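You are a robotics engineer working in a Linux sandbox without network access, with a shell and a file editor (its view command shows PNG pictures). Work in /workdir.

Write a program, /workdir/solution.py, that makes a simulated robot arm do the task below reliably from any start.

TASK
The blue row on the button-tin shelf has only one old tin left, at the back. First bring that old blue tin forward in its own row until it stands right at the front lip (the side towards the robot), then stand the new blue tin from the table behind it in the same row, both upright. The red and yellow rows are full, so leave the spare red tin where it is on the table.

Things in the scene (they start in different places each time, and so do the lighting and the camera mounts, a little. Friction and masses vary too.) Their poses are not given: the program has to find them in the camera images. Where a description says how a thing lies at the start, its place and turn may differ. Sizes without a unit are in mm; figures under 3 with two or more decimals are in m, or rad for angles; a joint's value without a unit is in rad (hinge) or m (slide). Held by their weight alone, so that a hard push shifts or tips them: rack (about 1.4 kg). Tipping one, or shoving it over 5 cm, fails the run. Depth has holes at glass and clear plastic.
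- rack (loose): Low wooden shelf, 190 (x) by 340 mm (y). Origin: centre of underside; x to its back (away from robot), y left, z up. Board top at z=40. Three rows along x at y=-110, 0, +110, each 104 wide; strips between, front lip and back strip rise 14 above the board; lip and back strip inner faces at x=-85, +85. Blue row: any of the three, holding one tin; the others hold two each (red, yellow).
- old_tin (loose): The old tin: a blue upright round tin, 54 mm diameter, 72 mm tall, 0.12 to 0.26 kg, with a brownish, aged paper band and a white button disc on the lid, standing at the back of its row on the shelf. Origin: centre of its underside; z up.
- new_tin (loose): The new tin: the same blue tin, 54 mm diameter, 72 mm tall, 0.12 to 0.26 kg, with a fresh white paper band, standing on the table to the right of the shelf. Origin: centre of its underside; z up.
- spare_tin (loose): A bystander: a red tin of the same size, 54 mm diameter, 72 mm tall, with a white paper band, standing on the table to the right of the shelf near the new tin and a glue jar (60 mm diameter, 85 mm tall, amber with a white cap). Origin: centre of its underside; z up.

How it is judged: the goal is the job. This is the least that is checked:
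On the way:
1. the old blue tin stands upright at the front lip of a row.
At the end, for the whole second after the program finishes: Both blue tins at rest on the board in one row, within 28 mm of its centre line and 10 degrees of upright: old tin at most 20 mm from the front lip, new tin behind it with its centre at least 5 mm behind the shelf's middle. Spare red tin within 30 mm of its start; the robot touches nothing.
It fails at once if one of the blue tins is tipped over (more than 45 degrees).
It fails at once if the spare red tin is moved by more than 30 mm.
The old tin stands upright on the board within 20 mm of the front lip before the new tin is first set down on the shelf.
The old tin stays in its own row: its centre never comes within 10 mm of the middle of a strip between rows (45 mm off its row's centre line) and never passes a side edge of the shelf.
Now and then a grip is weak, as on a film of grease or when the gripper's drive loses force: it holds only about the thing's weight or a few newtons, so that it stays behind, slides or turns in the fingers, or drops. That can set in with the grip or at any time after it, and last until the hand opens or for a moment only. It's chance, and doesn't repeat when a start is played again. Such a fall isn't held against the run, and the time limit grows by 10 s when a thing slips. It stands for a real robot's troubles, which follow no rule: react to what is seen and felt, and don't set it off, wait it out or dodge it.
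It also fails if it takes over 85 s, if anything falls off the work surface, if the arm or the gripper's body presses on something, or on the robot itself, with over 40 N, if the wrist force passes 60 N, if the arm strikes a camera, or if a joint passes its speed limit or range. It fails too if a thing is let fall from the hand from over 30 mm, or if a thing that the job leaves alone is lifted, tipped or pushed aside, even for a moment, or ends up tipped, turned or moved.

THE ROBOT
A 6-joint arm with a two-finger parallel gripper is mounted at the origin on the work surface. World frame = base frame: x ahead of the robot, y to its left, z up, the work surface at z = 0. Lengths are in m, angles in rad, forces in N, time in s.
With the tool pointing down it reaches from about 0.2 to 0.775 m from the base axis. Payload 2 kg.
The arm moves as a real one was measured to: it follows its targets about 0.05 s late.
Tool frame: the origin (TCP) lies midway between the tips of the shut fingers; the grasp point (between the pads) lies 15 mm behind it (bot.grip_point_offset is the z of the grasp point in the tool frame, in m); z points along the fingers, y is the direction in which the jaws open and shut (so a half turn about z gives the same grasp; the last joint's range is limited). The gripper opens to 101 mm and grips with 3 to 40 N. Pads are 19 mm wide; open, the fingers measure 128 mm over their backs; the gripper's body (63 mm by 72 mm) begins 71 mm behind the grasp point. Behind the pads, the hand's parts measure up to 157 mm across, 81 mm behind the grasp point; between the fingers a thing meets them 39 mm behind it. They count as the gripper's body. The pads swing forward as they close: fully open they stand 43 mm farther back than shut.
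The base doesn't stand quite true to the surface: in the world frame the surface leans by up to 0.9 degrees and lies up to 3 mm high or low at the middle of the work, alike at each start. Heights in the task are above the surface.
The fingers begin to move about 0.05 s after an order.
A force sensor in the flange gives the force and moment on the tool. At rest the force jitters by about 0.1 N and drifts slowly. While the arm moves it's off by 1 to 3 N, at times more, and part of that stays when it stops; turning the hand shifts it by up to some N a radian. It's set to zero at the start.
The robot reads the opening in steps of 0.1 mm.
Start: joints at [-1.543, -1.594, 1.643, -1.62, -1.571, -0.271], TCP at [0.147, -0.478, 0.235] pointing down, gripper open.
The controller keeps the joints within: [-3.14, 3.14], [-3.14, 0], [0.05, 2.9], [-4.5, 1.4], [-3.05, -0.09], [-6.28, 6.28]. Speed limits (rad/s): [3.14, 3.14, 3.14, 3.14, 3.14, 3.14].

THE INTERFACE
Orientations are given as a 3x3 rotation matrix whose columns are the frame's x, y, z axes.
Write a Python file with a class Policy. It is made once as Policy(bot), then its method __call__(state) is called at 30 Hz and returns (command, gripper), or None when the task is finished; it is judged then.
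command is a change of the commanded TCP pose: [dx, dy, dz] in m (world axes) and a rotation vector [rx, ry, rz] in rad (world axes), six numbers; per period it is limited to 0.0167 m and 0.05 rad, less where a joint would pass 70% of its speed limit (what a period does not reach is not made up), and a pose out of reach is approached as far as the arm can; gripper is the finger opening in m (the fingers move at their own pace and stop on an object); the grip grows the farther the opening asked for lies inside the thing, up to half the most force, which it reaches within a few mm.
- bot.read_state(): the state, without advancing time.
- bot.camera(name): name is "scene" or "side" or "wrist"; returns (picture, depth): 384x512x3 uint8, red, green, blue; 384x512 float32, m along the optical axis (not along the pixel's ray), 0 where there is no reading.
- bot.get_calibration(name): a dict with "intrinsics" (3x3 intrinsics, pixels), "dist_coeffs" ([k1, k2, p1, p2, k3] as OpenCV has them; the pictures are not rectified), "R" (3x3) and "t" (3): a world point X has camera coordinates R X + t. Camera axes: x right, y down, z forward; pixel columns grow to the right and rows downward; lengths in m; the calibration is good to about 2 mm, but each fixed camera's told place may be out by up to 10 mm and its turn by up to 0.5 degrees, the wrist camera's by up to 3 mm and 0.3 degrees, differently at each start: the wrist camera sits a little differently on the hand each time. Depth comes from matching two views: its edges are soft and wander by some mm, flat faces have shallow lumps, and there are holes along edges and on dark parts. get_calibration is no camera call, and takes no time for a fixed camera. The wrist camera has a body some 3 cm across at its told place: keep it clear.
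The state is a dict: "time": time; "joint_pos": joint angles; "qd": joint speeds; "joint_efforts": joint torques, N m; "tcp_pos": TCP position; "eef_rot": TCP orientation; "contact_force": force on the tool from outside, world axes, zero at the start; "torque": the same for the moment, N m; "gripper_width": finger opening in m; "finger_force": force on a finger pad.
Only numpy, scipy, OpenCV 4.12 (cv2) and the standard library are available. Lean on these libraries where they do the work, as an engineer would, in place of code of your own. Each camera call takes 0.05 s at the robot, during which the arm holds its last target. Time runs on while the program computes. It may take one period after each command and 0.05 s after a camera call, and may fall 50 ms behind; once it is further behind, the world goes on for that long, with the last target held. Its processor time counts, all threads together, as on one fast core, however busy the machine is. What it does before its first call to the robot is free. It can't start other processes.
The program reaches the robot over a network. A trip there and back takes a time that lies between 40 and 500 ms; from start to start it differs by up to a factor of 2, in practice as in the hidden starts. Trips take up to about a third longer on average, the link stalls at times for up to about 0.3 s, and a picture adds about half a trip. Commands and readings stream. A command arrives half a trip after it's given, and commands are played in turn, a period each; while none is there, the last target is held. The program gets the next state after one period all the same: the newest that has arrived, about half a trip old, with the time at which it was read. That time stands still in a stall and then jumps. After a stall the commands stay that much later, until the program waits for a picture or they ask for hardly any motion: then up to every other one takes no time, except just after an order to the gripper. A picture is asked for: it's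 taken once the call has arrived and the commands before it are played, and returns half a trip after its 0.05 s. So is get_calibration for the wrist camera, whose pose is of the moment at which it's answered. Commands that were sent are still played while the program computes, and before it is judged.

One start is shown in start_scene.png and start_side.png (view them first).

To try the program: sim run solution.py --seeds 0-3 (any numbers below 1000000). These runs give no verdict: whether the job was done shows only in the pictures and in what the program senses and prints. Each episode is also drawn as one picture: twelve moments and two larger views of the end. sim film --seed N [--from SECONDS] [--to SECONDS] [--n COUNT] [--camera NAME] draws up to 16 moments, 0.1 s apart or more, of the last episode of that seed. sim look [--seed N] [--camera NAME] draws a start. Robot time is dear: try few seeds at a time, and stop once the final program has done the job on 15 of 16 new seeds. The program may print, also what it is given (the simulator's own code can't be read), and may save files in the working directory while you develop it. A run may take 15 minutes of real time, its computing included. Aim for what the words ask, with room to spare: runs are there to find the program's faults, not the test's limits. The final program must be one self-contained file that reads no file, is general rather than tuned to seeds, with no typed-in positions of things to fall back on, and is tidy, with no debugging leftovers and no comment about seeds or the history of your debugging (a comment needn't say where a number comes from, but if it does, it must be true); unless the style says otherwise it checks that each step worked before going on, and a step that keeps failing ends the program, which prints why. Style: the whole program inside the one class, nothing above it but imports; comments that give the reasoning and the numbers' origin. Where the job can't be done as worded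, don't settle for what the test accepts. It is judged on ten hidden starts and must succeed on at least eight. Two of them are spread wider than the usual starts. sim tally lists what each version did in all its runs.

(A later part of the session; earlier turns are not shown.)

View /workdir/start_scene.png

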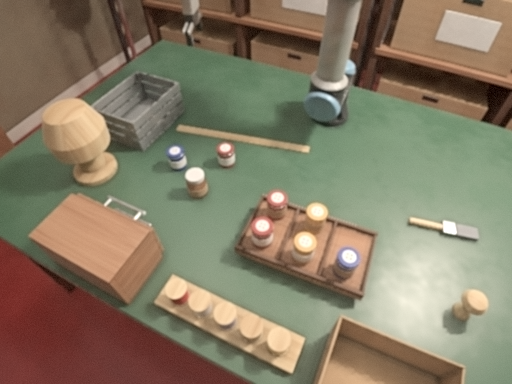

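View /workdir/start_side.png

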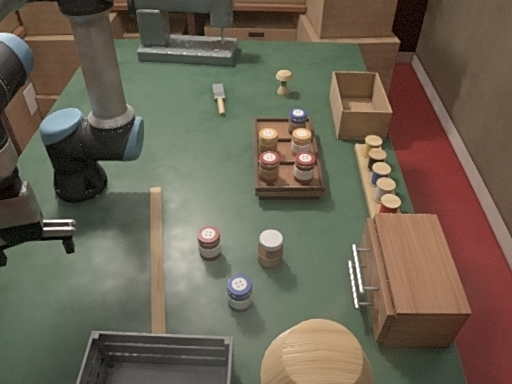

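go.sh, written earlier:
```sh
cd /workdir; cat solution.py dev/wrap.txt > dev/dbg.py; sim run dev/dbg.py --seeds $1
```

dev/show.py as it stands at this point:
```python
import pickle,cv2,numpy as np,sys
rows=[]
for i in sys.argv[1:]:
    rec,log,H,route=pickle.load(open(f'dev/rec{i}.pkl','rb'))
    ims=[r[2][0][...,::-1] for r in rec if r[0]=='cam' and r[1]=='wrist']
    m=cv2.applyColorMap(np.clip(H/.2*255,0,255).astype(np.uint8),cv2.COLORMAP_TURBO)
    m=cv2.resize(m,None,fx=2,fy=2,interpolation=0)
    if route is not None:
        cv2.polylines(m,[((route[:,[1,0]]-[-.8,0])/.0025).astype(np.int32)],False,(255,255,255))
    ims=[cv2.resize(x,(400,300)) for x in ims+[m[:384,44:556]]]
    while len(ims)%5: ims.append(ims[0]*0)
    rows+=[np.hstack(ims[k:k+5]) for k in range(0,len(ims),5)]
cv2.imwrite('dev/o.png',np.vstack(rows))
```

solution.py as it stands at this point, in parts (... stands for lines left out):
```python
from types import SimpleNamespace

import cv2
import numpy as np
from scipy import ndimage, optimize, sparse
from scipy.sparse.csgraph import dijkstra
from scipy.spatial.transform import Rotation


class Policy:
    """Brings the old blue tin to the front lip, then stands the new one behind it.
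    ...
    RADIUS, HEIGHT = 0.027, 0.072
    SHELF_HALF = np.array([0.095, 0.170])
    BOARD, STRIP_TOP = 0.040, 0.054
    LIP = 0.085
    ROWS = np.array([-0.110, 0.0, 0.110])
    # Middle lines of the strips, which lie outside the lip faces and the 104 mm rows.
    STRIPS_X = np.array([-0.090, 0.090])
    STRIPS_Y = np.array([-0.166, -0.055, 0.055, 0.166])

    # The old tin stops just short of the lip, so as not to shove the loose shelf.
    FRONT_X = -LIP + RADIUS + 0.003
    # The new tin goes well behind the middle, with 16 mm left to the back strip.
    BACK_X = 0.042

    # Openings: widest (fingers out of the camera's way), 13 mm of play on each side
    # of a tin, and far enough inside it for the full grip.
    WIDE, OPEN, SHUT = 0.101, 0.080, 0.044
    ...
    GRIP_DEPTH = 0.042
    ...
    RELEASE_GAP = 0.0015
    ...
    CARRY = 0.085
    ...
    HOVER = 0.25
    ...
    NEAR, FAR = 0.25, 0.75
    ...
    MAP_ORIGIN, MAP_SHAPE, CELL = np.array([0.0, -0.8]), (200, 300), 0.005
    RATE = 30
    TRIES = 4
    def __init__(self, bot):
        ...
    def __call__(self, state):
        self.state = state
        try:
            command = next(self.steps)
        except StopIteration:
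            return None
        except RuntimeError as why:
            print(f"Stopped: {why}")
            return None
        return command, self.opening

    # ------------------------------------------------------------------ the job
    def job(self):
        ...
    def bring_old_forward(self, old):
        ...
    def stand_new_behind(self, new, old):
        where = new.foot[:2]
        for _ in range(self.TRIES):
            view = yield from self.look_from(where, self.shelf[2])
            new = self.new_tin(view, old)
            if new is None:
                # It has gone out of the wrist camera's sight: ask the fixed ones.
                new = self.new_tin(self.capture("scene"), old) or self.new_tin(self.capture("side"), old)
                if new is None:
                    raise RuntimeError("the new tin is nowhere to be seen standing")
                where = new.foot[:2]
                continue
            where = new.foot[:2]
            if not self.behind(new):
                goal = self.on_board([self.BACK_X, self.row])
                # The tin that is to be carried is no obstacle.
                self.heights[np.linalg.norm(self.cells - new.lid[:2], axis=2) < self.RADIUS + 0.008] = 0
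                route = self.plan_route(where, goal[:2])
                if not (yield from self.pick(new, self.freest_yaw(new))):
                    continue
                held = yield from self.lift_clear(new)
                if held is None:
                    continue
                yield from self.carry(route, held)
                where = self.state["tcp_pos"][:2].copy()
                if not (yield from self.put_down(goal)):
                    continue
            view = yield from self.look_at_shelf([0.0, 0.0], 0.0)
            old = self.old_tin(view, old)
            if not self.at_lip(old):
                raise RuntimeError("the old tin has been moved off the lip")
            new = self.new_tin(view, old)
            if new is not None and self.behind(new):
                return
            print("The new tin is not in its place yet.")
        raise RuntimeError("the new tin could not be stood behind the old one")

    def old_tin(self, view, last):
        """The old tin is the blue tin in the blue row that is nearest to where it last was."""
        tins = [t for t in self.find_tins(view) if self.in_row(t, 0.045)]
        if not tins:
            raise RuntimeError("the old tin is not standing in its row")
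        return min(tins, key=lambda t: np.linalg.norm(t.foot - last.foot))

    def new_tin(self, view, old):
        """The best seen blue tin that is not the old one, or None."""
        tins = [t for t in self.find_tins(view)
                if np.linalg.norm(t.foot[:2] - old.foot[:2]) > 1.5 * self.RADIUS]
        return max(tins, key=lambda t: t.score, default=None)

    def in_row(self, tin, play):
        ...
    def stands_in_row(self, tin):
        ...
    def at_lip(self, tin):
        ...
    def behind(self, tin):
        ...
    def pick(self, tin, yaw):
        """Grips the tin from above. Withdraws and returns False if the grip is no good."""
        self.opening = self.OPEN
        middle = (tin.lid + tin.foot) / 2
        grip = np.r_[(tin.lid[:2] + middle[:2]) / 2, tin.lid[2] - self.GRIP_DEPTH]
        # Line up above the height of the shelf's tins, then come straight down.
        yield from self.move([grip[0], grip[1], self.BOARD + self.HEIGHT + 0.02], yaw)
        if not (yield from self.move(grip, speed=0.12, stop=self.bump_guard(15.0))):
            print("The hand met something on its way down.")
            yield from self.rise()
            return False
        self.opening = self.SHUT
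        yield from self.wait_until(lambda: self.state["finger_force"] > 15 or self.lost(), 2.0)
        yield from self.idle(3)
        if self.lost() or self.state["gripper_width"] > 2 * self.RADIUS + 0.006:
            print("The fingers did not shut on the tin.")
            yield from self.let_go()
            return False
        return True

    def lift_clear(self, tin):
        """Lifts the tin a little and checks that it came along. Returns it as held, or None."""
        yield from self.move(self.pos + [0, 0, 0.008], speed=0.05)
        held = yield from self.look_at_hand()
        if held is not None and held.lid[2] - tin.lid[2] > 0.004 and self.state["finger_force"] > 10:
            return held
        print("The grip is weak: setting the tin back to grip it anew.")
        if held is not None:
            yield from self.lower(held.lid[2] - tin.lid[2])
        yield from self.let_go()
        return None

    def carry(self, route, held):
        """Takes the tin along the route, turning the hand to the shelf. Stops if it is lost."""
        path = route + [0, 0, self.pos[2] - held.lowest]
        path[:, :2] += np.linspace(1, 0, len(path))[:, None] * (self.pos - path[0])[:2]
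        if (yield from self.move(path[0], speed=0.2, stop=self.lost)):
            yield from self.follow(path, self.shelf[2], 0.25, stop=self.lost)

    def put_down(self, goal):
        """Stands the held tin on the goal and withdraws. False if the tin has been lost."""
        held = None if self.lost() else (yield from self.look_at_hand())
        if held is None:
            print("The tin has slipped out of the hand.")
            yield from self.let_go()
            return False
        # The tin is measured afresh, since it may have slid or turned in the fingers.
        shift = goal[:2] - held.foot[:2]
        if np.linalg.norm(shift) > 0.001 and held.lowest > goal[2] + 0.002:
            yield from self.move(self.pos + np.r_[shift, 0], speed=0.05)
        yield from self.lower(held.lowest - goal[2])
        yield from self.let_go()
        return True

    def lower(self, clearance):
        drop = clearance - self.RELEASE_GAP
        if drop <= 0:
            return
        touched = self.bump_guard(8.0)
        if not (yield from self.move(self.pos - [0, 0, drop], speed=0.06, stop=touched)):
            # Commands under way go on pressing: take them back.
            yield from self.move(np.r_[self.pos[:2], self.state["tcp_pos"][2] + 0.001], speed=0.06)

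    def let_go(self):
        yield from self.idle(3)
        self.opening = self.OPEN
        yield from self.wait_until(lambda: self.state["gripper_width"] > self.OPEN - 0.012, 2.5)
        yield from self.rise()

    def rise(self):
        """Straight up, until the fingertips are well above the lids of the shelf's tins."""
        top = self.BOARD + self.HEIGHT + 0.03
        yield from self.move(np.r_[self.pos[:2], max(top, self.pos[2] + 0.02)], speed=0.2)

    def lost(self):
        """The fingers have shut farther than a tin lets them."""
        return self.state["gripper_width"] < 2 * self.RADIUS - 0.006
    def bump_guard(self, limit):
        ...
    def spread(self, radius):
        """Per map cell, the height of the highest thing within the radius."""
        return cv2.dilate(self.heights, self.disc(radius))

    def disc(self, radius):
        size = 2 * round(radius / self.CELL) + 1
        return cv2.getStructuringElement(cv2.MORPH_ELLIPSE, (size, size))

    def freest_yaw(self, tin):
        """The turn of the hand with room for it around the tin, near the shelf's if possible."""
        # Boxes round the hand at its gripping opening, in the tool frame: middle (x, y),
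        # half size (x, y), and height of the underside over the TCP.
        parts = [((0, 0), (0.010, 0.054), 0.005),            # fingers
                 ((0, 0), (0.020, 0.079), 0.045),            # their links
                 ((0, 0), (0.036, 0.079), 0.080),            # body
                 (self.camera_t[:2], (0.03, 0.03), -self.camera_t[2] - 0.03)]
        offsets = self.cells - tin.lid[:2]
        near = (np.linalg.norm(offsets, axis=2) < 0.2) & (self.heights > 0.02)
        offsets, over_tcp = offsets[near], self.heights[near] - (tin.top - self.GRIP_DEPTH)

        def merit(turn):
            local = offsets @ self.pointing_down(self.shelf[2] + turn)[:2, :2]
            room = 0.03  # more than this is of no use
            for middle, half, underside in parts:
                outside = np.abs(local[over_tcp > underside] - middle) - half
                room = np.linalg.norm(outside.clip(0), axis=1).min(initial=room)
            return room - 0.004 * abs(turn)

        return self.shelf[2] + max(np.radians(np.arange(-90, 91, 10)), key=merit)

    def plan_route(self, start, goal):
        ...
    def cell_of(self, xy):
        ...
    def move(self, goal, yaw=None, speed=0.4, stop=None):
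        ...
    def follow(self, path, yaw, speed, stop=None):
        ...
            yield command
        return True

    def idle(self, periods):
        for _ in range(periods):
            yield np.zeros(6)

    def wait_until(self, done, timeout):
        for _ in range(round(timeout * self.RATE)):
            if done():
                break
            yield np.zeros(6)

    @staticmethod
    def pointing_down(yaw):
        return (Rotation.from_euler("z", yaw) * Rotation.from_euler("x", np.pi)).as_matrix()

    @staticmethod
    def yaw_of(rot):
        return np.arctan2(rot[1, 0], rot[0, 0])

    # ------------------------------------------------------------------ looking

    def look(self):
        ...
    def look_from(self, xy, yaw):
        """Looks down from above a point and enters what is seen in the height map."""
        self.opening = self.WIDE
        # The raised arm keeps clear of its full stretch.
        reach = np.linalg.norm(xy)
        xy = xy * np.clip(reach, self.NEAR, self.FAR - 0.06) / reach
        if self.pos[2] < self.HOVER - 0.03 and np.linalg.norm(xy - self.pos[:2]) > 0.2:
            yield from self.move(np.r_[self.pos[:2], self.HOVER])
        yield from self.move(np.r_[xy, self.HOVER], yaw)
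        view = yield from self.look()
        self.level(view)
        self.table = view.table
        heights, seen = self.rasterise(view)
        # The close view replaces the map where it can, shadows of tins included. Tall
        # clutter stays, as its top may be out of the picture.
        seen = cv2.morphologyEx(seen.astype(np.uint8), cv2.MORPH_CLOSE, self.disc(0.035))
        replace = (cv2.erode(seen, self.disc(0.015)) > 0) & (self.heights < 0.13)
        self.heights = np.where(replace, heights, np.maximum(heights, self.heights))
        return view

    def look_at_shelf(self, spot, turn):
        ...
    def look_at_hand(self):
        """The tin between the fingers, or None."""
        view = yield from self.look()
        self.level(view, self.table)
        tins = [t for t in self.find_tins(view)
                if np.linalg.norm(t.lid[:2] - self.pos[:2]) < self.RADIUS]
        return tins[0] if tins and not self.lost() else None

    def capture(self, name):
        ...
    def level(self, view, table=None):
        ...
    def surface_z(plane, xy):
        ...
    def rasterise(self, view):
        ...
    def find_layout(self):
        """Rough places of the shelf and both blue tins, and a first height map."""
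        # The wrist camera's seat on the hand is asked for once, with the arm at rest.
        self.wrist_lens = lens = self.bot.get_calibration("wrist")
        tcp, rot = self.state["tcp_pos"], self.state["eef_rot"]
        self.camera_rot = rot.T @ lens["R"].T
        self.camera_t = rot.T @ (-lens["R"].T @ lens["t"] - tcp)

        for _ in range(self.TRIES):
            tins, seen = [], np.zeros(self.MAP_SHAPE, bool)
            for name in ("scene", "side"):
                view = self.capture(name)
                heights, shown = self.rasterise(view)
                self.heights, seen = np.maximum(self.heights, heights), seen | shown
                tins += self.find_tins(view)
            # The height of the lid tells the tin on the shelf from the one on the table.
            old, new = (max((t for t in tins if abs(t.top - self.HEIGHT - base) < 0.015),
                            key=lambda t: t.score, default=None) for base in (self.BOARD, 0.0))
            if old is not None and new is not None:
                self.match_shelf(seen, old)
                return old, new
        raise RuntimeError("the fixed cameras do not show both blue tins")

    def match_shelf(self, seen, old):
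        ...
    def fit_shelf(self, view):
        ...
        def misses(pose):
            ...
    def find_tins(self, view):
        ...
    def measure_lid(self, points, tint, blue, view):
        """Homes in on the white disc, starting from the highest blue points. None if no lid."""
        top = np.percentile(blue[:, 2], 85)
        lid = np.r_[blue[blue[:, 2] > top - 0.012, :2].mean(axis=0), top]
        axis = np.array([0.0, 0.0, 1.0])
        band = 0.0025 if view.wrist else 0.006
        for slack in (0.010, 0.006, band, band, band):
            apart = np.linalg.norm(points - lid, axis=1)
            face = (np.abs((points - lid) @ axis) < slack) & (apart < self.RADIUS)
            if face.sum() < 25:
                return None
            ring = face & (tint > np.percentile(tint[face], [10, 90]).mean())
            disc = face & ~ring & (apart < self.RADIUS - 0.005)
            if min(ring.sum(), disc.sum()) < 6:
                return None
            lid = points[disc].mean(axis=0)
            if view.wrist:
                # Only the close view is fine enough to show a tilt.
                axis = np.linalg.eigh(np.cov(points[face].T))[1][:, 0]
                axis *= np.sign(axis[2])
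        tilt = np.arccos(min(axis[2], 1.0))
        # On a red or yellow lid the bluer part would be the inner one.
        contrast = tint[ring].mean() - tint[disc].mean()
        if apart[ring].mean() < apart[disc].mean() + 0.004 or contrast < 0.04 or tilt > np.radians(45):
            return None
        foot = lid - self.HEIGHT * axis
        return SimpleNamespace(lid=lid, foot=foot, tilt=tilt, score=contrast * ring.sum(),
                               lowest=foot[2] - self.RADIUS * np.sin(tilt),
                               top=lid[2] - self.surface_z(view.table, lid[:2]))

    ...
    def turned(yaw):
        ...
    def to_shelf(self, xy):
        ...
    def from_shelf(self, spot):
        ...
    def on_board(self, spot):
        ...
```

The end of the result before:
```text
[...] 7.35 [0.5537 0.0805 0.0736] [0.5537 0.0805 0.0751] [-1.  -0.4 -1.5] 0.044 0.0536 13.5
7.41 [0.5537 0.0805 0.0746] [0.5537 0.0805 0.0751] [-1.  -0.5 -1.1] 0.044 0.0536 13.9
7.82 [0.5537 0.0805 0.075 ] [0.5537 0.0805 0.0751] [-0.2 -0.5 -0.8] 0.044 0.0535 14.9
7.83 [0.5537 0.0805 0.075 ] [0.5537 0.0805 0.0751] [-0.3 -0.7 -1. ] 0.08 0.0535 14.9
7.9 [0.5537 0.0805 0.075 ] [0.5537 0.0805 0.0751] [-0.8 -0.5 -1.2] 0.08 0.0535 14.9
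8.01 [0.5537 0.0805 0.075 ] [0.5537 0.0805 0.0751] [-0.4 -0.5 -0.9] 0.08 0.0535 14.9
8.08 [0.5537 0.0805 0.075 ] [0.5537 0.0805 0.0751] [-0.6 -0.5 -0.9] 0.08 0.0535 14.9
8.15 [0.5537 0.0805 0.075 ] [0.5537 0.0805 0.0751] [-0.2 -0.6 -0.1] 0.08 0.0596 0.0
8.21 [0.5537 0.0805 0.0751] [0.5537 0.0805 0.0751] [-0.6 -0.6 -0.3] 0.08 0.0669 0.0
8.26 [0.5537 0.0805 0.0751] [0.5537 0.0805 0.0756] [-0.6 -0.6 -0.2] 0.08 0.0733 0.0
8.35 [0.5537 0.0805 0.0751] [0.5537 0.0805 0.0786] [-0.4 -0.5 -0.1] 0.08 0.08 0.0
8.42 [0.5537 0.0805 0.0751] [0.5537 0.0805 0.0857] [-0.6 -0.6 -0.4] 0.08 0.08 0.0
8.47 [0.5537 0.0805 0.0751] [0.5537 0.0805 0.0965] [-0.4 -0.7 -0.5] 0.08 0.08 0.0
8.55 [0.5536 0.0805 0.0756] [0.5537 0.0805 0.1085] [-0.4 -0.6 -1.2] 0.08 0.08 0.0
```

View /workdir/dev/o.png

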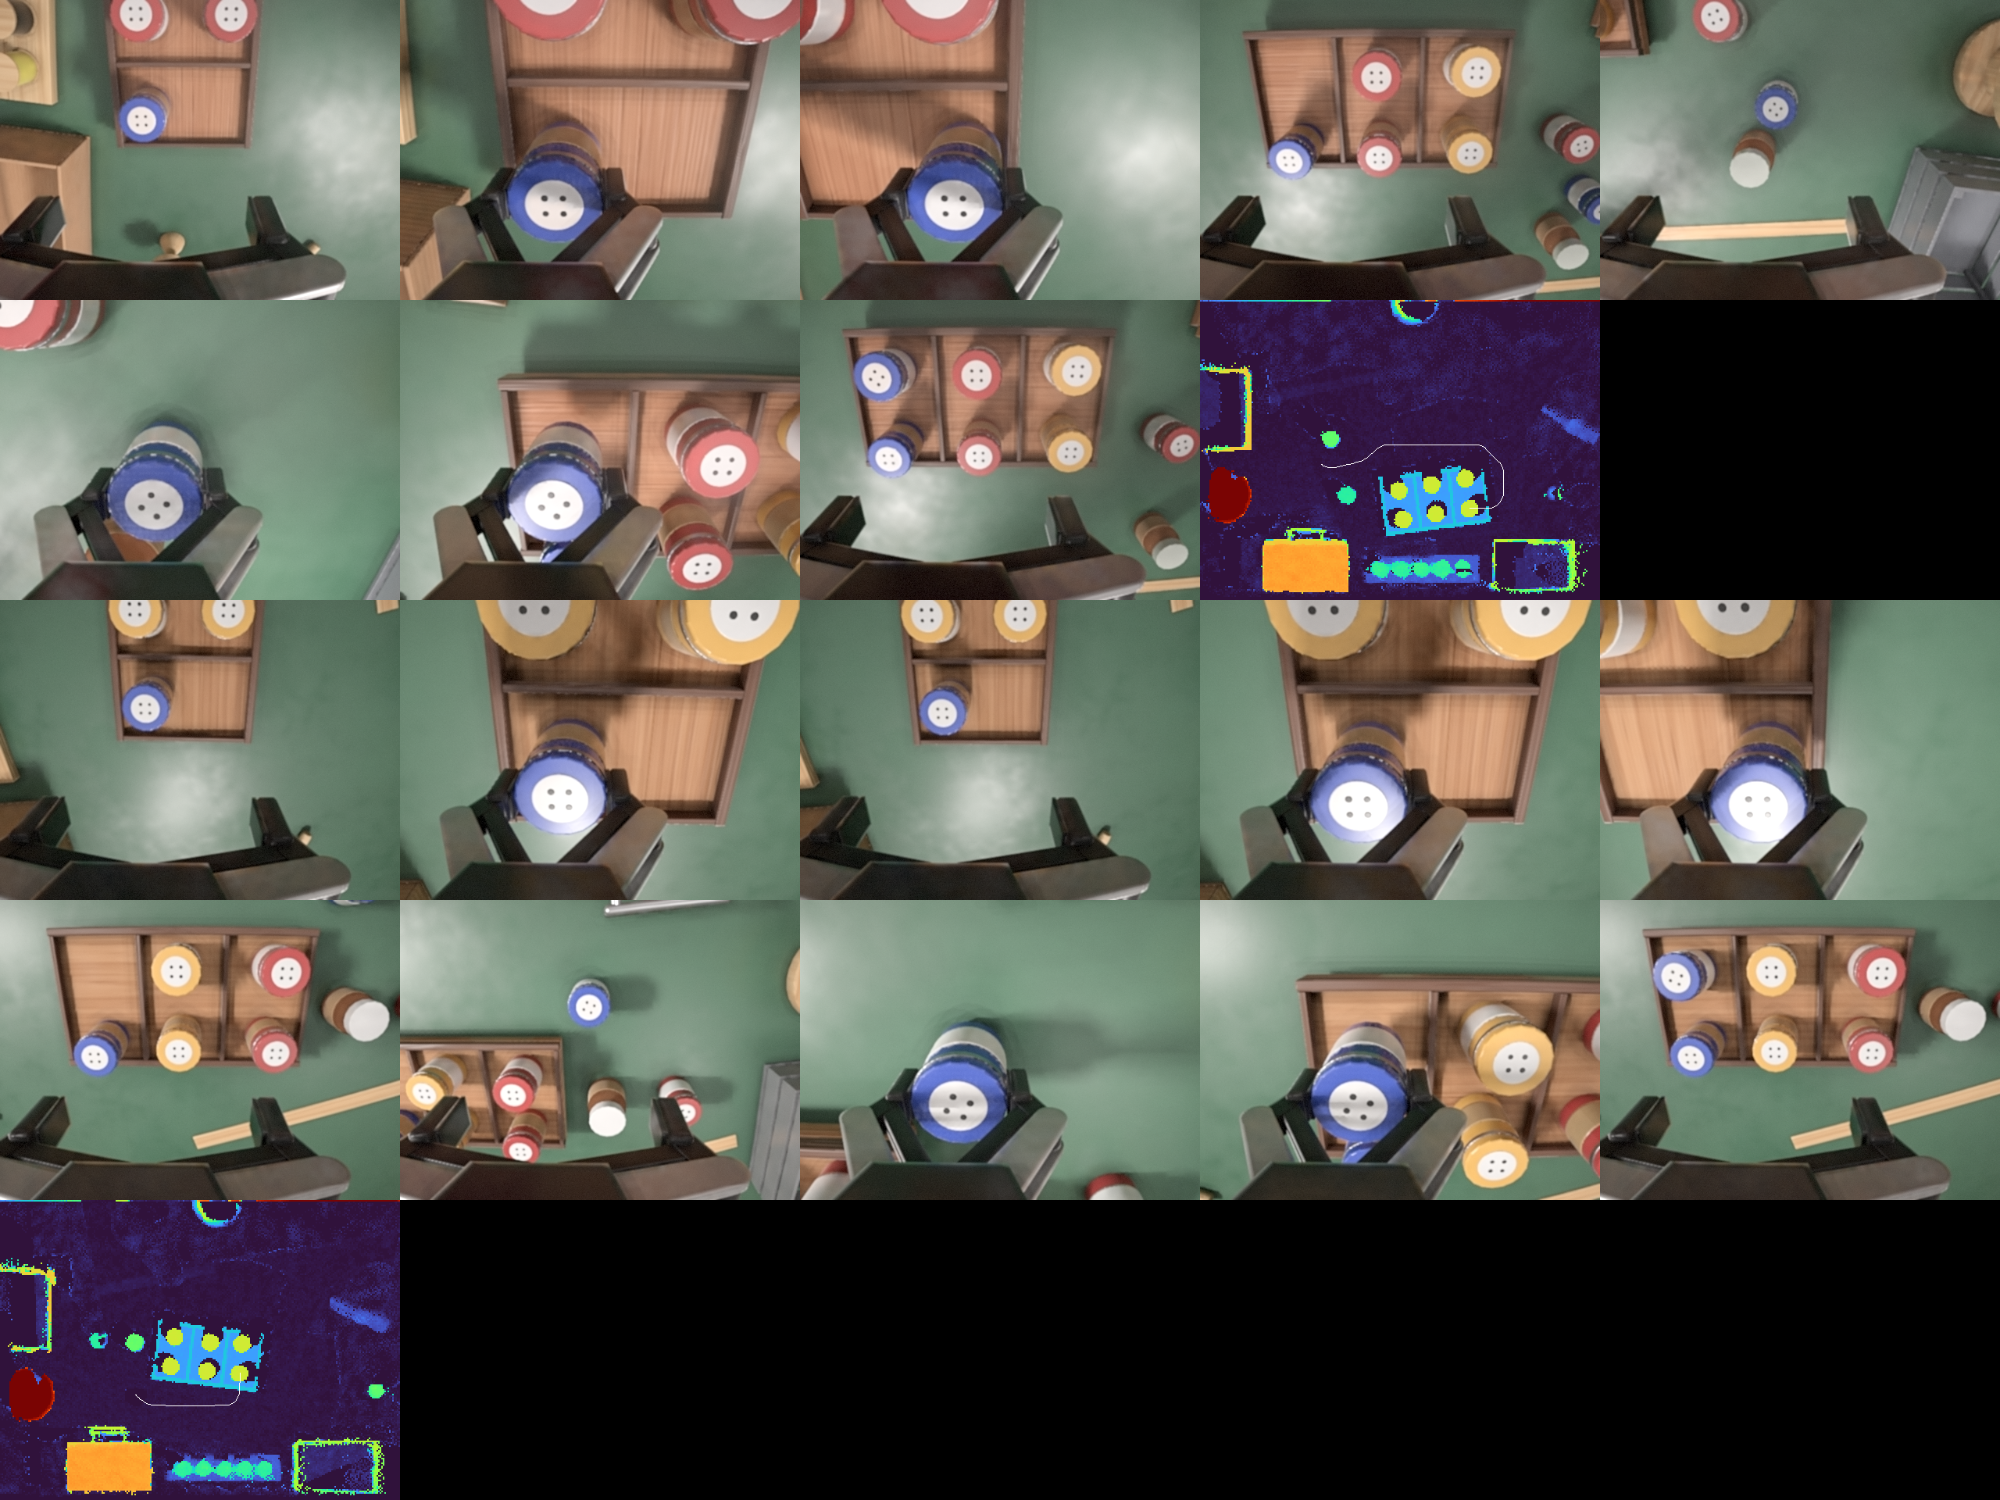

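```bash
cd /workdir; python3 - <<'E'
s=open('solution.py').read()
def rep(a,b):
    global s
    assert s.count(a)==1,a
    s=s.replace(a,b)
rep('''        # The close view replaces the map where it can, shadows of tins included. Tall
        # clutter stays, as its top may be out of the picture.
        seen = cv2.morphologyEx(seen.astype(np.uint8), cv2.MORPH_CLOSE, self.disc(0.035))
        replace = (cv2.erode(seen, self.disc(0.015)) > 0) & (self.heights < 0.13)
        self.heights = np.where(replace, heights, np.maximum(heights, self.heights))
''','''        # The close view replaces the map where it sees. Tall clutter stays, as the table
        # may show under an overhang that is out of the picture.
        self.heights = np.where(seen & (self.heights < 0.13), heights, self.heights)
''')
rep('''                heights, shown = self.rasterise(view)
                self.heights, seen = np.maximum(self.heights, heights), seen | shown
                tins += self.find_tins(view)
''','''                heights, shown = self.rasterise(view)
                for tin in self.find_tins(view):
                    self.erase(heights, tin, 0.015)
                    tins.append(tin)
                self.heights, seen = np.maximum(self.heights, heights), seen | shown
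''')
rep('''                # The tin that is to be carried is no obstacle.
                self.heights[np.linalg.norm(self.cells - new.lid[:2], axis=2) < self.RADIUS + 0.008] = 0
''','''                self.erase(self.heights, new, 0.008)
''')
rep('''    def freest_yaw(''','''    def erase(self, heights, tin, blur):
        """Takes a tin that is to be moved off a height map."""
        under = np.linalg.norm(self.cells - tin.lid[:2], axis=2) < self.RADIUS + blur
        heights[under] = heights[under].clip(max=tin.top - self.HEIGHT)

    def freest_yaw(''')
rep('''            return None
        foot = lid - self.HEIGHT * axis
''','''            return None
        if view.wrist:
            lid = self.centre_on_rim(points[face], tint[face], lid, axis)
        foot = lid - self.HEIGHT * axis
''')
rep('''    @staticmethod
    def turned(''','''    def centre_on_rim(self, points, tint, lid, axis):
        """Glare whitens part of the ring and draws the disc's mean aside; its rim stays put."""
        plane = linalg.null_space(axis[None])
        flat = (points - lid) @ plane

        def step_at_rim(middle):
            beyond = np.linalg.norm(flat - middle, axis=1) - self.DISC
            weight = beyond * np.exp(-0.5 * (beyond / 0.0015) ** 2)
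            outer, inner = weight.clip(0) + 1e-12, (-weight).clip(0) + 1e-12
            return np.average(tint, weights=outer) - np.average(tint, weights=inner)

        middle = np.zeros(2)
        for pitch in (0.002, 0.0005):
            grid = middle + pitch * (np.indices((7, 7)).reshape(2, -1).T - 3)
            middle = max(grid, key=step_at_rim)
        return lid + plane @ middle

    @staticmethod
    def turned(''')
rep("import ndimage, optimize","import linalg, ndimage, optimize")
rep('''    # The old tin stops''','''    # Radius of the white disc on a lid, measured in wrist pictures.
    DISC = 0.016

    # The old tin stops''')
rep('''        tins = [t for t in self.find_tins(view)
                if np.linalg.norm(t.foot[:2] - old.foot[:2]) > 1.5 * self.RADIUS]
''','''        tins = [t for t in self.find_tins(view) if t.top < self.STRIP_TOP + self.HEIGHT + 0.02
                and np.linalg.norm(t.foot[:2] - old.foot[:2]) > 1.5 * self.RADIUS]
''')
rep('''self.HEIGHT + 0.02], yaw)
        if not (yield from self.move(grip, speed=0.12, stop=self.bump_guard(15.0))):
            print("The hand met something on its way down.")
''','''self.HEIGHT + 0.02], yaw)
        if not ((yield from self.arrive())
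                and (yield from self.move(grip, speed=0.12, stop=self.bump_guard(15.0)))):
            print("The hand could not get down to the tin.")
''')
rep("or self.lost(), 2.0)","or self.lost(), 2.5)")
a=s.index("    def put_down");b=s.index("    def let_go")
s=s[:a]+'''    def put_down(self, goal):
        """Stands the held tin on the goal and withdraws. False if the tin has been lost."""
        # Should the tin drop now, the fingers shut above it, and the news comes late. So
        # the hand creeps past the height at which its tips (8 mm behind the TCP at this
        # opening) would meet the lid; lower down, a dropped tin stays between the pads.
        meet = goal[2] + self.HEIGHT - 0.008
        if self.pos[2] > meet:
            yield from self.lower(self.pos[2] - meet - 0.003)
            yield from self.lower(0.008, speed=0.005)
        # The tin is measured afresh, since it may have slid or turned in the fingers.
        held = yield from self.look_at_hand()
        if held is None:
            print("The tin has slipped out of the hand.")
            yield from self.let_go()
            return False
        shift = goal[:2] - held.foot[:2]
        if np.linalg.norm(shift) > 0.001 and held.lowest > goal[2] + 0.002:
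            yield from self.move(self.pos + np.r_[shift, 0], speed=0.05, stop=self.lost)
        yield from self.lower(held.lowest - goal[2] - self.RELEASE_GAP)
        yield from self.let_go()
        return True

    def lower(self, drop, speed=0.04):
        """Lowers the held tin, unless it is lost or touches down early."""
        if drop <= 0 or self.lost():
            return
        touched = self.bump_guard(8.0)
        if not (yield from self.move(self.pos - [0, 0, drop], speed=speed,
                                     stop=lambda: touched() or self.lost())):
            # Commands under way go on pressing: take them back.
            yield from self.move(np.r_[self.pos[:2], self.state["tcp_pos"][2] + 0.001], speed=0.06)

'''+s[b:]
rep("self.lower(held.lid[2] - tin.lid[2])","self.lower(held.lid[2] - tin.lid[2] - self.RELEASE_GAP)")
rep('''        view = yield from self.look()
        self.level(view, self.table)
        tins = [t for t in self.find_tins(view)
                if np.linalg.norm(t.lid[:2] - self.pos[:2]) < self.RADIUS]
        return tins[0] if tins and not self.lost() else None
''','''        for _ in range(2):
            view = yield from self.look()
            if self.lost():
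                return None
            self.level(view, self.table)
            for tin in self.find_tins(view):
                if np.linalg.norm(tin.lid[:2] - self.pos[:2]) < self.RADIUS:
                    return tin
        # The fingers feel a tin that the camera can't make out: take it to sit as gripped.
        return self.tin_at(self.pos + [0, 0, self.GRIP_DEPTH], np.array([0.0, 0.0, 1.0]), 0.0, view)
''')
rep('''        foot = lid - self.HEIGHT * axis
        return SimpleNamespace(lid=lid, foot=foot, tilt=tilt, score=contrast * ring.sum(),
''','''        return self.tin_at(lid, axis, contrast * ring.sum(), view)

    def tin_at(self, lid, axis, score, view):
        """A tin: middles of its lid and underside, lowest z, and lid height over the table."""
        foot, tilt = lid - self.HEIGHT * axis, np.arccos(min(axis[2], 1.0))
        return SimpleNamespace(lid=lid, foot=foot, tilt=tilt, score=score,
''')
rep("        tilt = np.arccos(min(axis[2], 1.0))\n        # On a red","        # On a red")
rep("or tilt > np.radians(45):","or axis[2] < 0.7:")
rep('''    def wait_until(self, done, timeout):
        for _ in range(round(timeout * self.RATE)):
            if done():
                break
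            yield np.zeros(6)
''','''    def wait_until(self, done, timeout):
        for _ in range(round(timeout * self.RATE)):
            if done():
                return True
            yield np.zeros(6)
        return False

    def arrive(self):
        """Waits, longer than the link can take, for the arm to report the commanded place."""
        return self.wait_until(lambda: np.linalg.norm(self.state["tcp_pos"] - self.pos) < 0.002, 2.0)
''')
open('solution.py','w').write(s)
E
cat > dev/replay.py <<'E'
import pickle,cv2,numpy as np,sys,time
sys.path.insert(0,'.');from solution import Policy
np.set_printoptions(precision=4,suppress=True,linewidth=200)
for i in sys.argv[1:]:
    rec,log,H,route=pickle.load(open(f'dev/rec{i}.pkl','rb'))
    cal={r[1]:r[2] for r in rec[::-1] if r[0]=='cal'};cams=[r for r in rec if r[0]=='cam']
    class B:
        k=0
        def camera(s,n): s.k+=1;return cams[s.k-1][2]
        def get_calibration(s,n): return cal[n]
        def read_state(s): return cams[s.k-1][3]
    b=B();p=Policy(b);p.state=log[0][0];p.find_layout()
    while b.k<len(cams):
        v=p.capture(cams[b.k][1]);p.level(v,None if p.state['tcp_pos'][2]>.2 else tb);tb=v.table
        t0=time.process_time();ts=p.find_tins(v);t0=time.process_time()-t0
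        for t in ts:
            r=np.linalg.norm(v.points-t.lid,axis=2);k=v.valid&(abs(v.points[...,2]-t.lid[2])<.003)
            prof=[v.tint[k&(abs(r-x)<.0003)].mean() for x in np.arange(.014,.0185,.0005)]
            print(i,b.k,t.lid,'rel',((t.lid-p.state['tcp_pos'])@p.state['eef_rot']*1000).round(1),round(np.degrees(t.tilt),1),np.round(prof,2),round(t0,2))
E
OPENBLAS_NUM_THREADS=1 python3 dev/replay.py 0 1
```

```text
0 3 [0.6712 0.1781 0.1113] rel [ -6.2 -40.2 138.7] 0.5 [-0.01  0.01  0.03  0.06  0.1   0.14  0.19  0.25  0.29] 0.05
0 4 [0.6712 0.1776 0.1186] rel [  0.    0.  -41.6] 0.7 [-0.03 -0.02  0.    0.04  0.11  0.21  0.29  0.34  0.37] 0.12
0 5 [0.5716 0.1621 0.1165] rel [  0.    0.  -41.6] 0.7 [-0.01 -0.    0.01  0.06  0.12  0.22  0.3   0.35  0.37] 0.12
0 6 [0.5702 0.1611 0.1112] rel [ -56.9 -109.   138.8] 1.0 [0.02 0.03 0.05 0.07 0.1  0.13 0.17 0.18 0.21] 0.06
0 7 [ 0.5263 -0.3014  0.0722] rel [ -2.9  -4.2 177.8] 0.8 [0.02 0.04 0.06 0.08 0.11 0.15 0.19 0.24 0.27] 0.05
0 8 [ 0.5262 -0.3008  0.0795] rel [  0.1  -0.3 -41.5] 0.6 [-0.01 -0.    0.02  0.06  0.13  0.22  0.29  0.32  0.34] 0.12
0 9 [0.6657 0.1751 0.1554] rel [  0.2  -0.3 -41.4] 0.5 [-0.01 -0.    0.01  0.04  0.1   0.16  0.19  0.21  0.22] 0.13
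0 10 [0.6669 0.173  0.1112] rel [  43.  -108.   138.8] 0.5 [-0.01  0.01  0.04  0.06  0.11  0.16  0.21  0.25  0.29] 0.09
0 10 [0.5702 0.1612 0.1111] rel [ -54.4 -109.3  138.9] 1.4 [0.01 0.02 0.05 0.07 0.1  0.13 0.16 0.2  0.21] 0.09
1 3 [0.5535 0.0807 0.1091] rel [  7.5 -35.4 140.9] 1.1 [0.01 0.03 0.05 0.08 0.11 0.15 0.2  0.25 0.29] 0.04
1 4 [0.5516 0.0809 0.1094] rel [ -0.2   2.2 -34.4] 0.5 [-0.01 -0.    0.    0.02  0.07  0.13  0.16  0.19  0.2 ] 0.08
1 5 [0.5509 0.081  0.1089] rel [  2.2 -39.1 141.1] 0.9 [0.01 0.03 0.05 0.07 0.11 0.15 0.2  0.25 0.28] 0.03
1 6 [0.5489 0.0813 0.1168] rel [ -0.    2.2 -42.1] 0.4 [-0.   -0.    0.    0.02  0.07  0.12  0.16  0.18  0.19] 0.07
1 7 [0.4603 0.0918 0.1144] rel [  0.5   2.1 -42.2] 0.2 [0.   0.   0.01 0.04 0.09 0.13 0.15 0.16 0.18] 0.07
1 8 [0.4583 0.087  0.1086] rel [ -53.5 -102.   141.4] 0.5 [0.02 0.04 0.05 0.08 0.12 0.16 0.2  0.25 0.28] 0.04
1 9 [ 0.6243 -0.2557  0.0709] rel [ -0.8  12.7 179.1] 0.3 [0.   0.01 0.04 0.08 0.13 0.18 0.23 0.28 0.32] 0.04
1 10 [ 0.6238 -0.2579  0.0787] rel [ -0.1   2.3 -42.1] 0.5 [-0.02 -0.01  0.02  0.06  0.14  0.25  0.32  0.36  0.39] 0.08
1 11 [0.5539 0.0758 0.1535] rel [ -0.    2.3 -42.1] 0.4 [-0.02 -0.    0.02  0.06  0.14  0.26  0.32  0.37  0.39] 0.08
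1 12 [0.5546 0.078  0.1088] rel [  42.3 -110.1  141.2] 0.3 [0.01 0.02 0.04 0.07 0.1  0.14 0.17 0.21 0.24] 0.06
1 12 [0.4578 0.0871 0.1084] rel [ -54.9 -106.7  141.6] 0.7 [0.02 0.04 0.06 0.08 0.11 0.16 0.21 0.25 0.29] 0.06
```

```bash
cd /workdir; sed -i 's/DISC = 0.016$/DISC = 0.0162/' solution.py; sh dev/go.sh 3-6
```

```text
seed 3: ran (31.71 s, 1.28 s of it while the program computed)
  peaks (forces smoothed over 0.04 s; joint_speed as a share of its limit): {'wrist_N': 5.47, 'joint_speed': 0.39}
  printed:
      0.4 F [([0.5169, 0.0432, 0.1074], 0.0, 0.1126, 11), ([0.5852, -0.3443, 0.0713], 0.0, 0.0736, 8)] ff 0.0
      0.8 F [([0.5867, -0.3453, 0.069], 0.0, 0.0714, 33), ([0.5209, 0.0379, 0.1044], 0.0, 0.1115, 13)] ff 0.0
      4.0 shelf [0.4663 0.1504 0.0234] d [ -6.2   2.9 -11.5] row -0.11
      4.0 W [([0.5138, 0.042, 0.1113], 0.9, 0.1123, 326, (46.0, -109.5)), ([0.5383, 0.0984, 0.0512], 1.5, 0.0522, 19, (72.3, -54.8))] ff 0.0
      7.5 W [([0.5121, 0.0416, 0.1186], 0.7, 0.1196, 1598, (43.5, -109.0))] ff 21.1
      9.5 W [([0.4137, 0.0384, 0.1164], 0.7, 0.1181, 1673, (-55.0, -109.9))] ff 21.1
     13.5 shelf [0.467  0.1489 0.0205] d [ 0.6 -1.5 -2.9] row -0.11
     13.5 W [([0.4143, 0.0375, 0.1105], 0.5, 0.1123, 340, (-55.5, -110.2)), ([0.4047, -0.0233, 0.0521], 9.1, 0.0538, 6, (-67.2, -182.3))] ff 0.0
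     16.1 W [([0.5819, -0.3472, 0.0734], 0.2, 0.0723, 300, (104.9, -498.4))] ff 0.0
     16.1 route len 0.41 zmax 0.086
     16.1 turn 0
     19.8 W [([0.5817, -0.3489, 0.0807], 0.4, 0.0796, 1968, (104.0, -500.1))] ff 21.7
     26.1 W [([0.511, 0.038, 0.1389], 0.6, 0.1388, 2040, (41.1, -112.0))] ff 21.7
     30.2 shelf [0.467  0.1488 0.0203] d [ 0.1 -0.2 -0.2] row -0.11
     30.2 W [([0.5113, 0.0405, 0.1109], 0.6, 0.1124, 511, (42.2, -109.9)), ([0.4143, 0.0374, 0.1107], 0.3, 0.1125, 341, (-55.3, -110.2))] ff 0.0
     30.2 W [([0.5113, 0.0405, 0.1109], 0.6, 0.1124, 511, (42.2, -109.9)), ([0.4143, 0.0374, 0.1107], 0.3, 0.1125, 341, (-55.3, -110.2))] ff 0.0
    Done: the old tin is at the front lip and the new tin stands behind it.
    rec 5
seed 4: ran (30.34 s, 1.31 s of it while the program computed)
  peaks (forces smoothed over 0.04 s; joint_speed as a share of its limit): {'wrist_N': 4.15, 'joint_speed': 0.37}
  printed:
      0.3 F [([0.6944, -0.0214, 0.1142], 0.0, 0.1134, 16), ([0.4875, -0.3119, 0.0729], 0.0, 0.0713, 4)] ff 0.0
      0.6 F [([0.4905, -0.3074, 0.0666], 0.0, 0.0706, 30), ([0.697, -0.0209, 0.1088], 0.0, 0.1128, 15)] ff 0.0
      3.9 shelf [ 0.6532 -0.0143 -0.1214] d [  0.7  -1.8 -16.7] row 0.0
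      3.9 W [([0.6999, -0.0214, 0.111], 1.1, 0.1117, 376, (48.5, -1.5))] ff 0.0
      7.2 W [([0.6978, -0.0214, 0.1172], 0.8, 0.1178, 1690, (45.5, -0.7))] ff 21.6
      9.2 W [([0.5982, -0.0086, 0.1165], 0.8, 0.1178, 1704, (-54.9, 0.1))] ff 21.6
     13.0 shelf [ 0.6542 -0.015  -0.1246] d [ 1.  -0.6 -3.2] row 0.0
     13.0 W [([0.5997, -0.0102, 0.1105], 0.1, 0.1118, 282, (-54.6, -2.1)), ([0.4951, -0.3066, 0.0707], 1.3, 0.0718, 146, (-120.5, -310.2))] ff 0.0
     15.0 W [([0.4947, -0.3088, 0.0709], 0.5, 0.0718, 284, (-121.5, -312.0))] ff 0.0
     15.0 route len 0.5 zmax 0.131
     15.0 turn 0
     18.6 W [([0.4945, -0.3108, 0.0772], 0.5, 0.0781, 1320, (-122.3, -313.2))] ff 21.2
     25.1 W [([0.6955, -0.0223, 0.1381], 0.5, 0.1391, 1553, (41.3, -2.2))] ff 21.2
     28.9 shelf [ 0.6542 -0.0151 -0.125 ] d [ 0.1 -0.2 -0.4] row 0.0
     28.9 W [([0.6953, -0.0196, 0.1107], 0.5, 0.1118, 468, (41.0, 0.2)), ([0.6002, -0.0102, 0.1103], 0.4, 0.1117, 293, (-54.8, -2.1))] ff 0.0
     28.9 W [([0.6953, -0.0196, 0.1107], 0.5, 0.1118, 468, (41.0, 0.2)), ([0.6002, -0.0102, 0.1103], 0.4, 0.1117, 293, (-54.8, -2.1))] ff 0.0
    Done: the old tin is at the front lip and the new tin stands behind it.
    rec 2
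seed 5: ran (31.04 s, 1.32 s of it while the program computed)
  peaks (forces smoothed over 0.04 s; joint_speed as a share of its limit): {'wrist_N': 6.05, 'joint_speed': 0.43}
  printed:
      0.6 F [([0.5188, 0.1125, 0.113], 0.0, 0.1112, 14), ([0.4091, -0.1327, 0.0751], 0.0, 0.0717, 8)] ff 0.0
      0.9 F [([0.5127, 0.1172, 0.1156], 0.0, 0.1137, 8), ([0.3999, -0.1296, 0.0733], 0.0, 0.0725, 7)] ff 0.0
      4.2 shelf [ 0.4724  0.2315 -0.0645] d [-10.1  -1.    5.3] row -0.11
      4.2 W [([0.5132, 0.1149, 0.1082], 0.7, 0.1123, 402, (49.2, -113.9))] ff 0.0
      7.6 W [([0.5109, 0.1146, 0.1156], 0.8, 0.1198, 1630, (46.0, -113.2))] ff 20.9
      9.7 W [([0.4103, 0.1243, 0.1136], 0.8, 0.1181, 1660, (-55.1, -109.9))] ff 20.9
     13.7 shelf [ 0.4764  0.2297 -0.0705] d [ 4.1 -1.8 -6.1] row -0.11
     13.7 W [([0.413, 0.1234, 0.1076], 0.4, 0.1121, 351, (-56.3, -110.4))] ff 0.0
     15.8 W [([0.4063, -0.1323, 0.0685], 0.1, 0.0722, 320, (-44.5, -365.9))] ff 0.0
     15.8 route len 0.29 zmax 0.081
     15.8 turn 0
     19.6 W [([0.4059, -0.1348, 0.076], 0.6, 0.0798, 1932, (-45.4, -368.8))] ff 20.9
     25.3 W [([0.5102, 0.1144, 0.1365], 0.7, 0.1406, 1759, (40.9, -112.7))] ff 21.0
     29.5 shelf [ 0.4762  0.2296 -0.0703] d [-0.2 -0.1  0.2] row -0.11
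     29.5 W [([0.5106, 0.1173, 0.1082], 0.6, 0.1124, 518, (42.1, -110.4)), ([0.4128, 0.1232, 0.1075], 0.6, 0.112, 341, (-56.4, -110.8))] ff 0.0
     29.5 W [([0.5106, 0.1173, 0.1082], 0.6, 0.1124, 518, (42.1, -110.4)), ([0.4128, 0.1232, 0.1075], 0.6, 0.112, 341, (-56.4, -110.8))] ff 0.0
    Done: the old tin is at the front lip and the new tin stands behind it.
    rec 4
seed 6: ran (31.11 s, 1.31 s of it while the program computed)
  peaks (forces smoothed over 0.04 s; joint_speed as a share of its limit): {'wrist_N': 5.11, 'joint_speed': 0.39}
  printed:
      0.4 F [([0.4384, -0.284, 0.0714], 0.0, 0.0715, 7), ([0.5592, 0.0387, 0.1119], 0.0, 0.1121, 9)] ff 0.0
      0.8 F [([0.4342, -0.2755, 0.0701], 0.0, 0.0736, 34), ([0.561, 0.0489, 0.1102], 0.0, 0.1138, 7)] ff 0.0
      4.0 shelf [ 0.5164  0.1442 -0.0419] d [-11.1  -3.3  -7. ] row -0.11
      4.0 W [([0.5529, 0.0382, 0.1141], 0.7, 0.1116, 398, (41.6, -104.0))] ff 0.0
      7.4 W [([0.5499, 0.0382, 0.1204], 0.7, 0.1179, 1970, (38.3, -103.8))] ff 21.1
      9.3 W [([0.4564, 0.0359, 0.1199], 0.6, 0.1179, 1972, (-55.0, -110.1))] ff 21.1
     13.3 shelf [ 0.5177  0.142  -0.0386] d [ 1.3 -2.2  3.3] row -0.11
     13.3 W [([0.4585, 0.0345, 0.1137], 0.8, 0.1118, 282, (-56.1, -109.9))] ff 0.0
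     15.6 W [([0.4296, -0.2867, 0.0749], 0.1, 0.0718, 280, (-71.7, -431.9))] ff 0.0
     15.6 route len 0.37 zmax 0.088
     15.6 turn 0
     19.4 W [([0.4291, -0.2895, 0.0812], 0.3, 0.0781, 1030, (-72.2, -434.4))] ff 20.8
     25.6 W [([0.555, 0.0276, 0.1413], 0.5, 0.1382, 1407, (41.0, -112.7))] ff 20.9
     29.6 shelf [ 0.5177  0.1418 -0.0414] d [-0.  -0.2 -2.8] row -0.11
     29.6 W [([0.5551, 0.0315, 0.1138], 0.4, 0.1117, 440, (41.8, -109.2)), ([0.459, 0.0345, 0.1138], 0.9, 0.1119, 279, (-55.4, -109.8))] ff 0.0
     29.6 W [([0.5551, 0.0315, 0.1138], 0.4, 0.1117, 440, (41.8, -109.2)), ([0.459, 0.0345, 0.1138], 0.9, 0.1119, 279, (-55.4, -109.8))] ff 0.0
    Done: the old tin is at the front lip and the new tin stands behind it.
    rec 3
seed 3 drawn, picture: /workdir/pics/film_8_3.png
seed 4 drawn, picture: /workdir/pics/film_8_4.png
seed 5 drawn, picture: /workdir/pics/film_8_5.png
seed 6 drawn, picture: /workdir/pics/film_8_6.png
4 run
```

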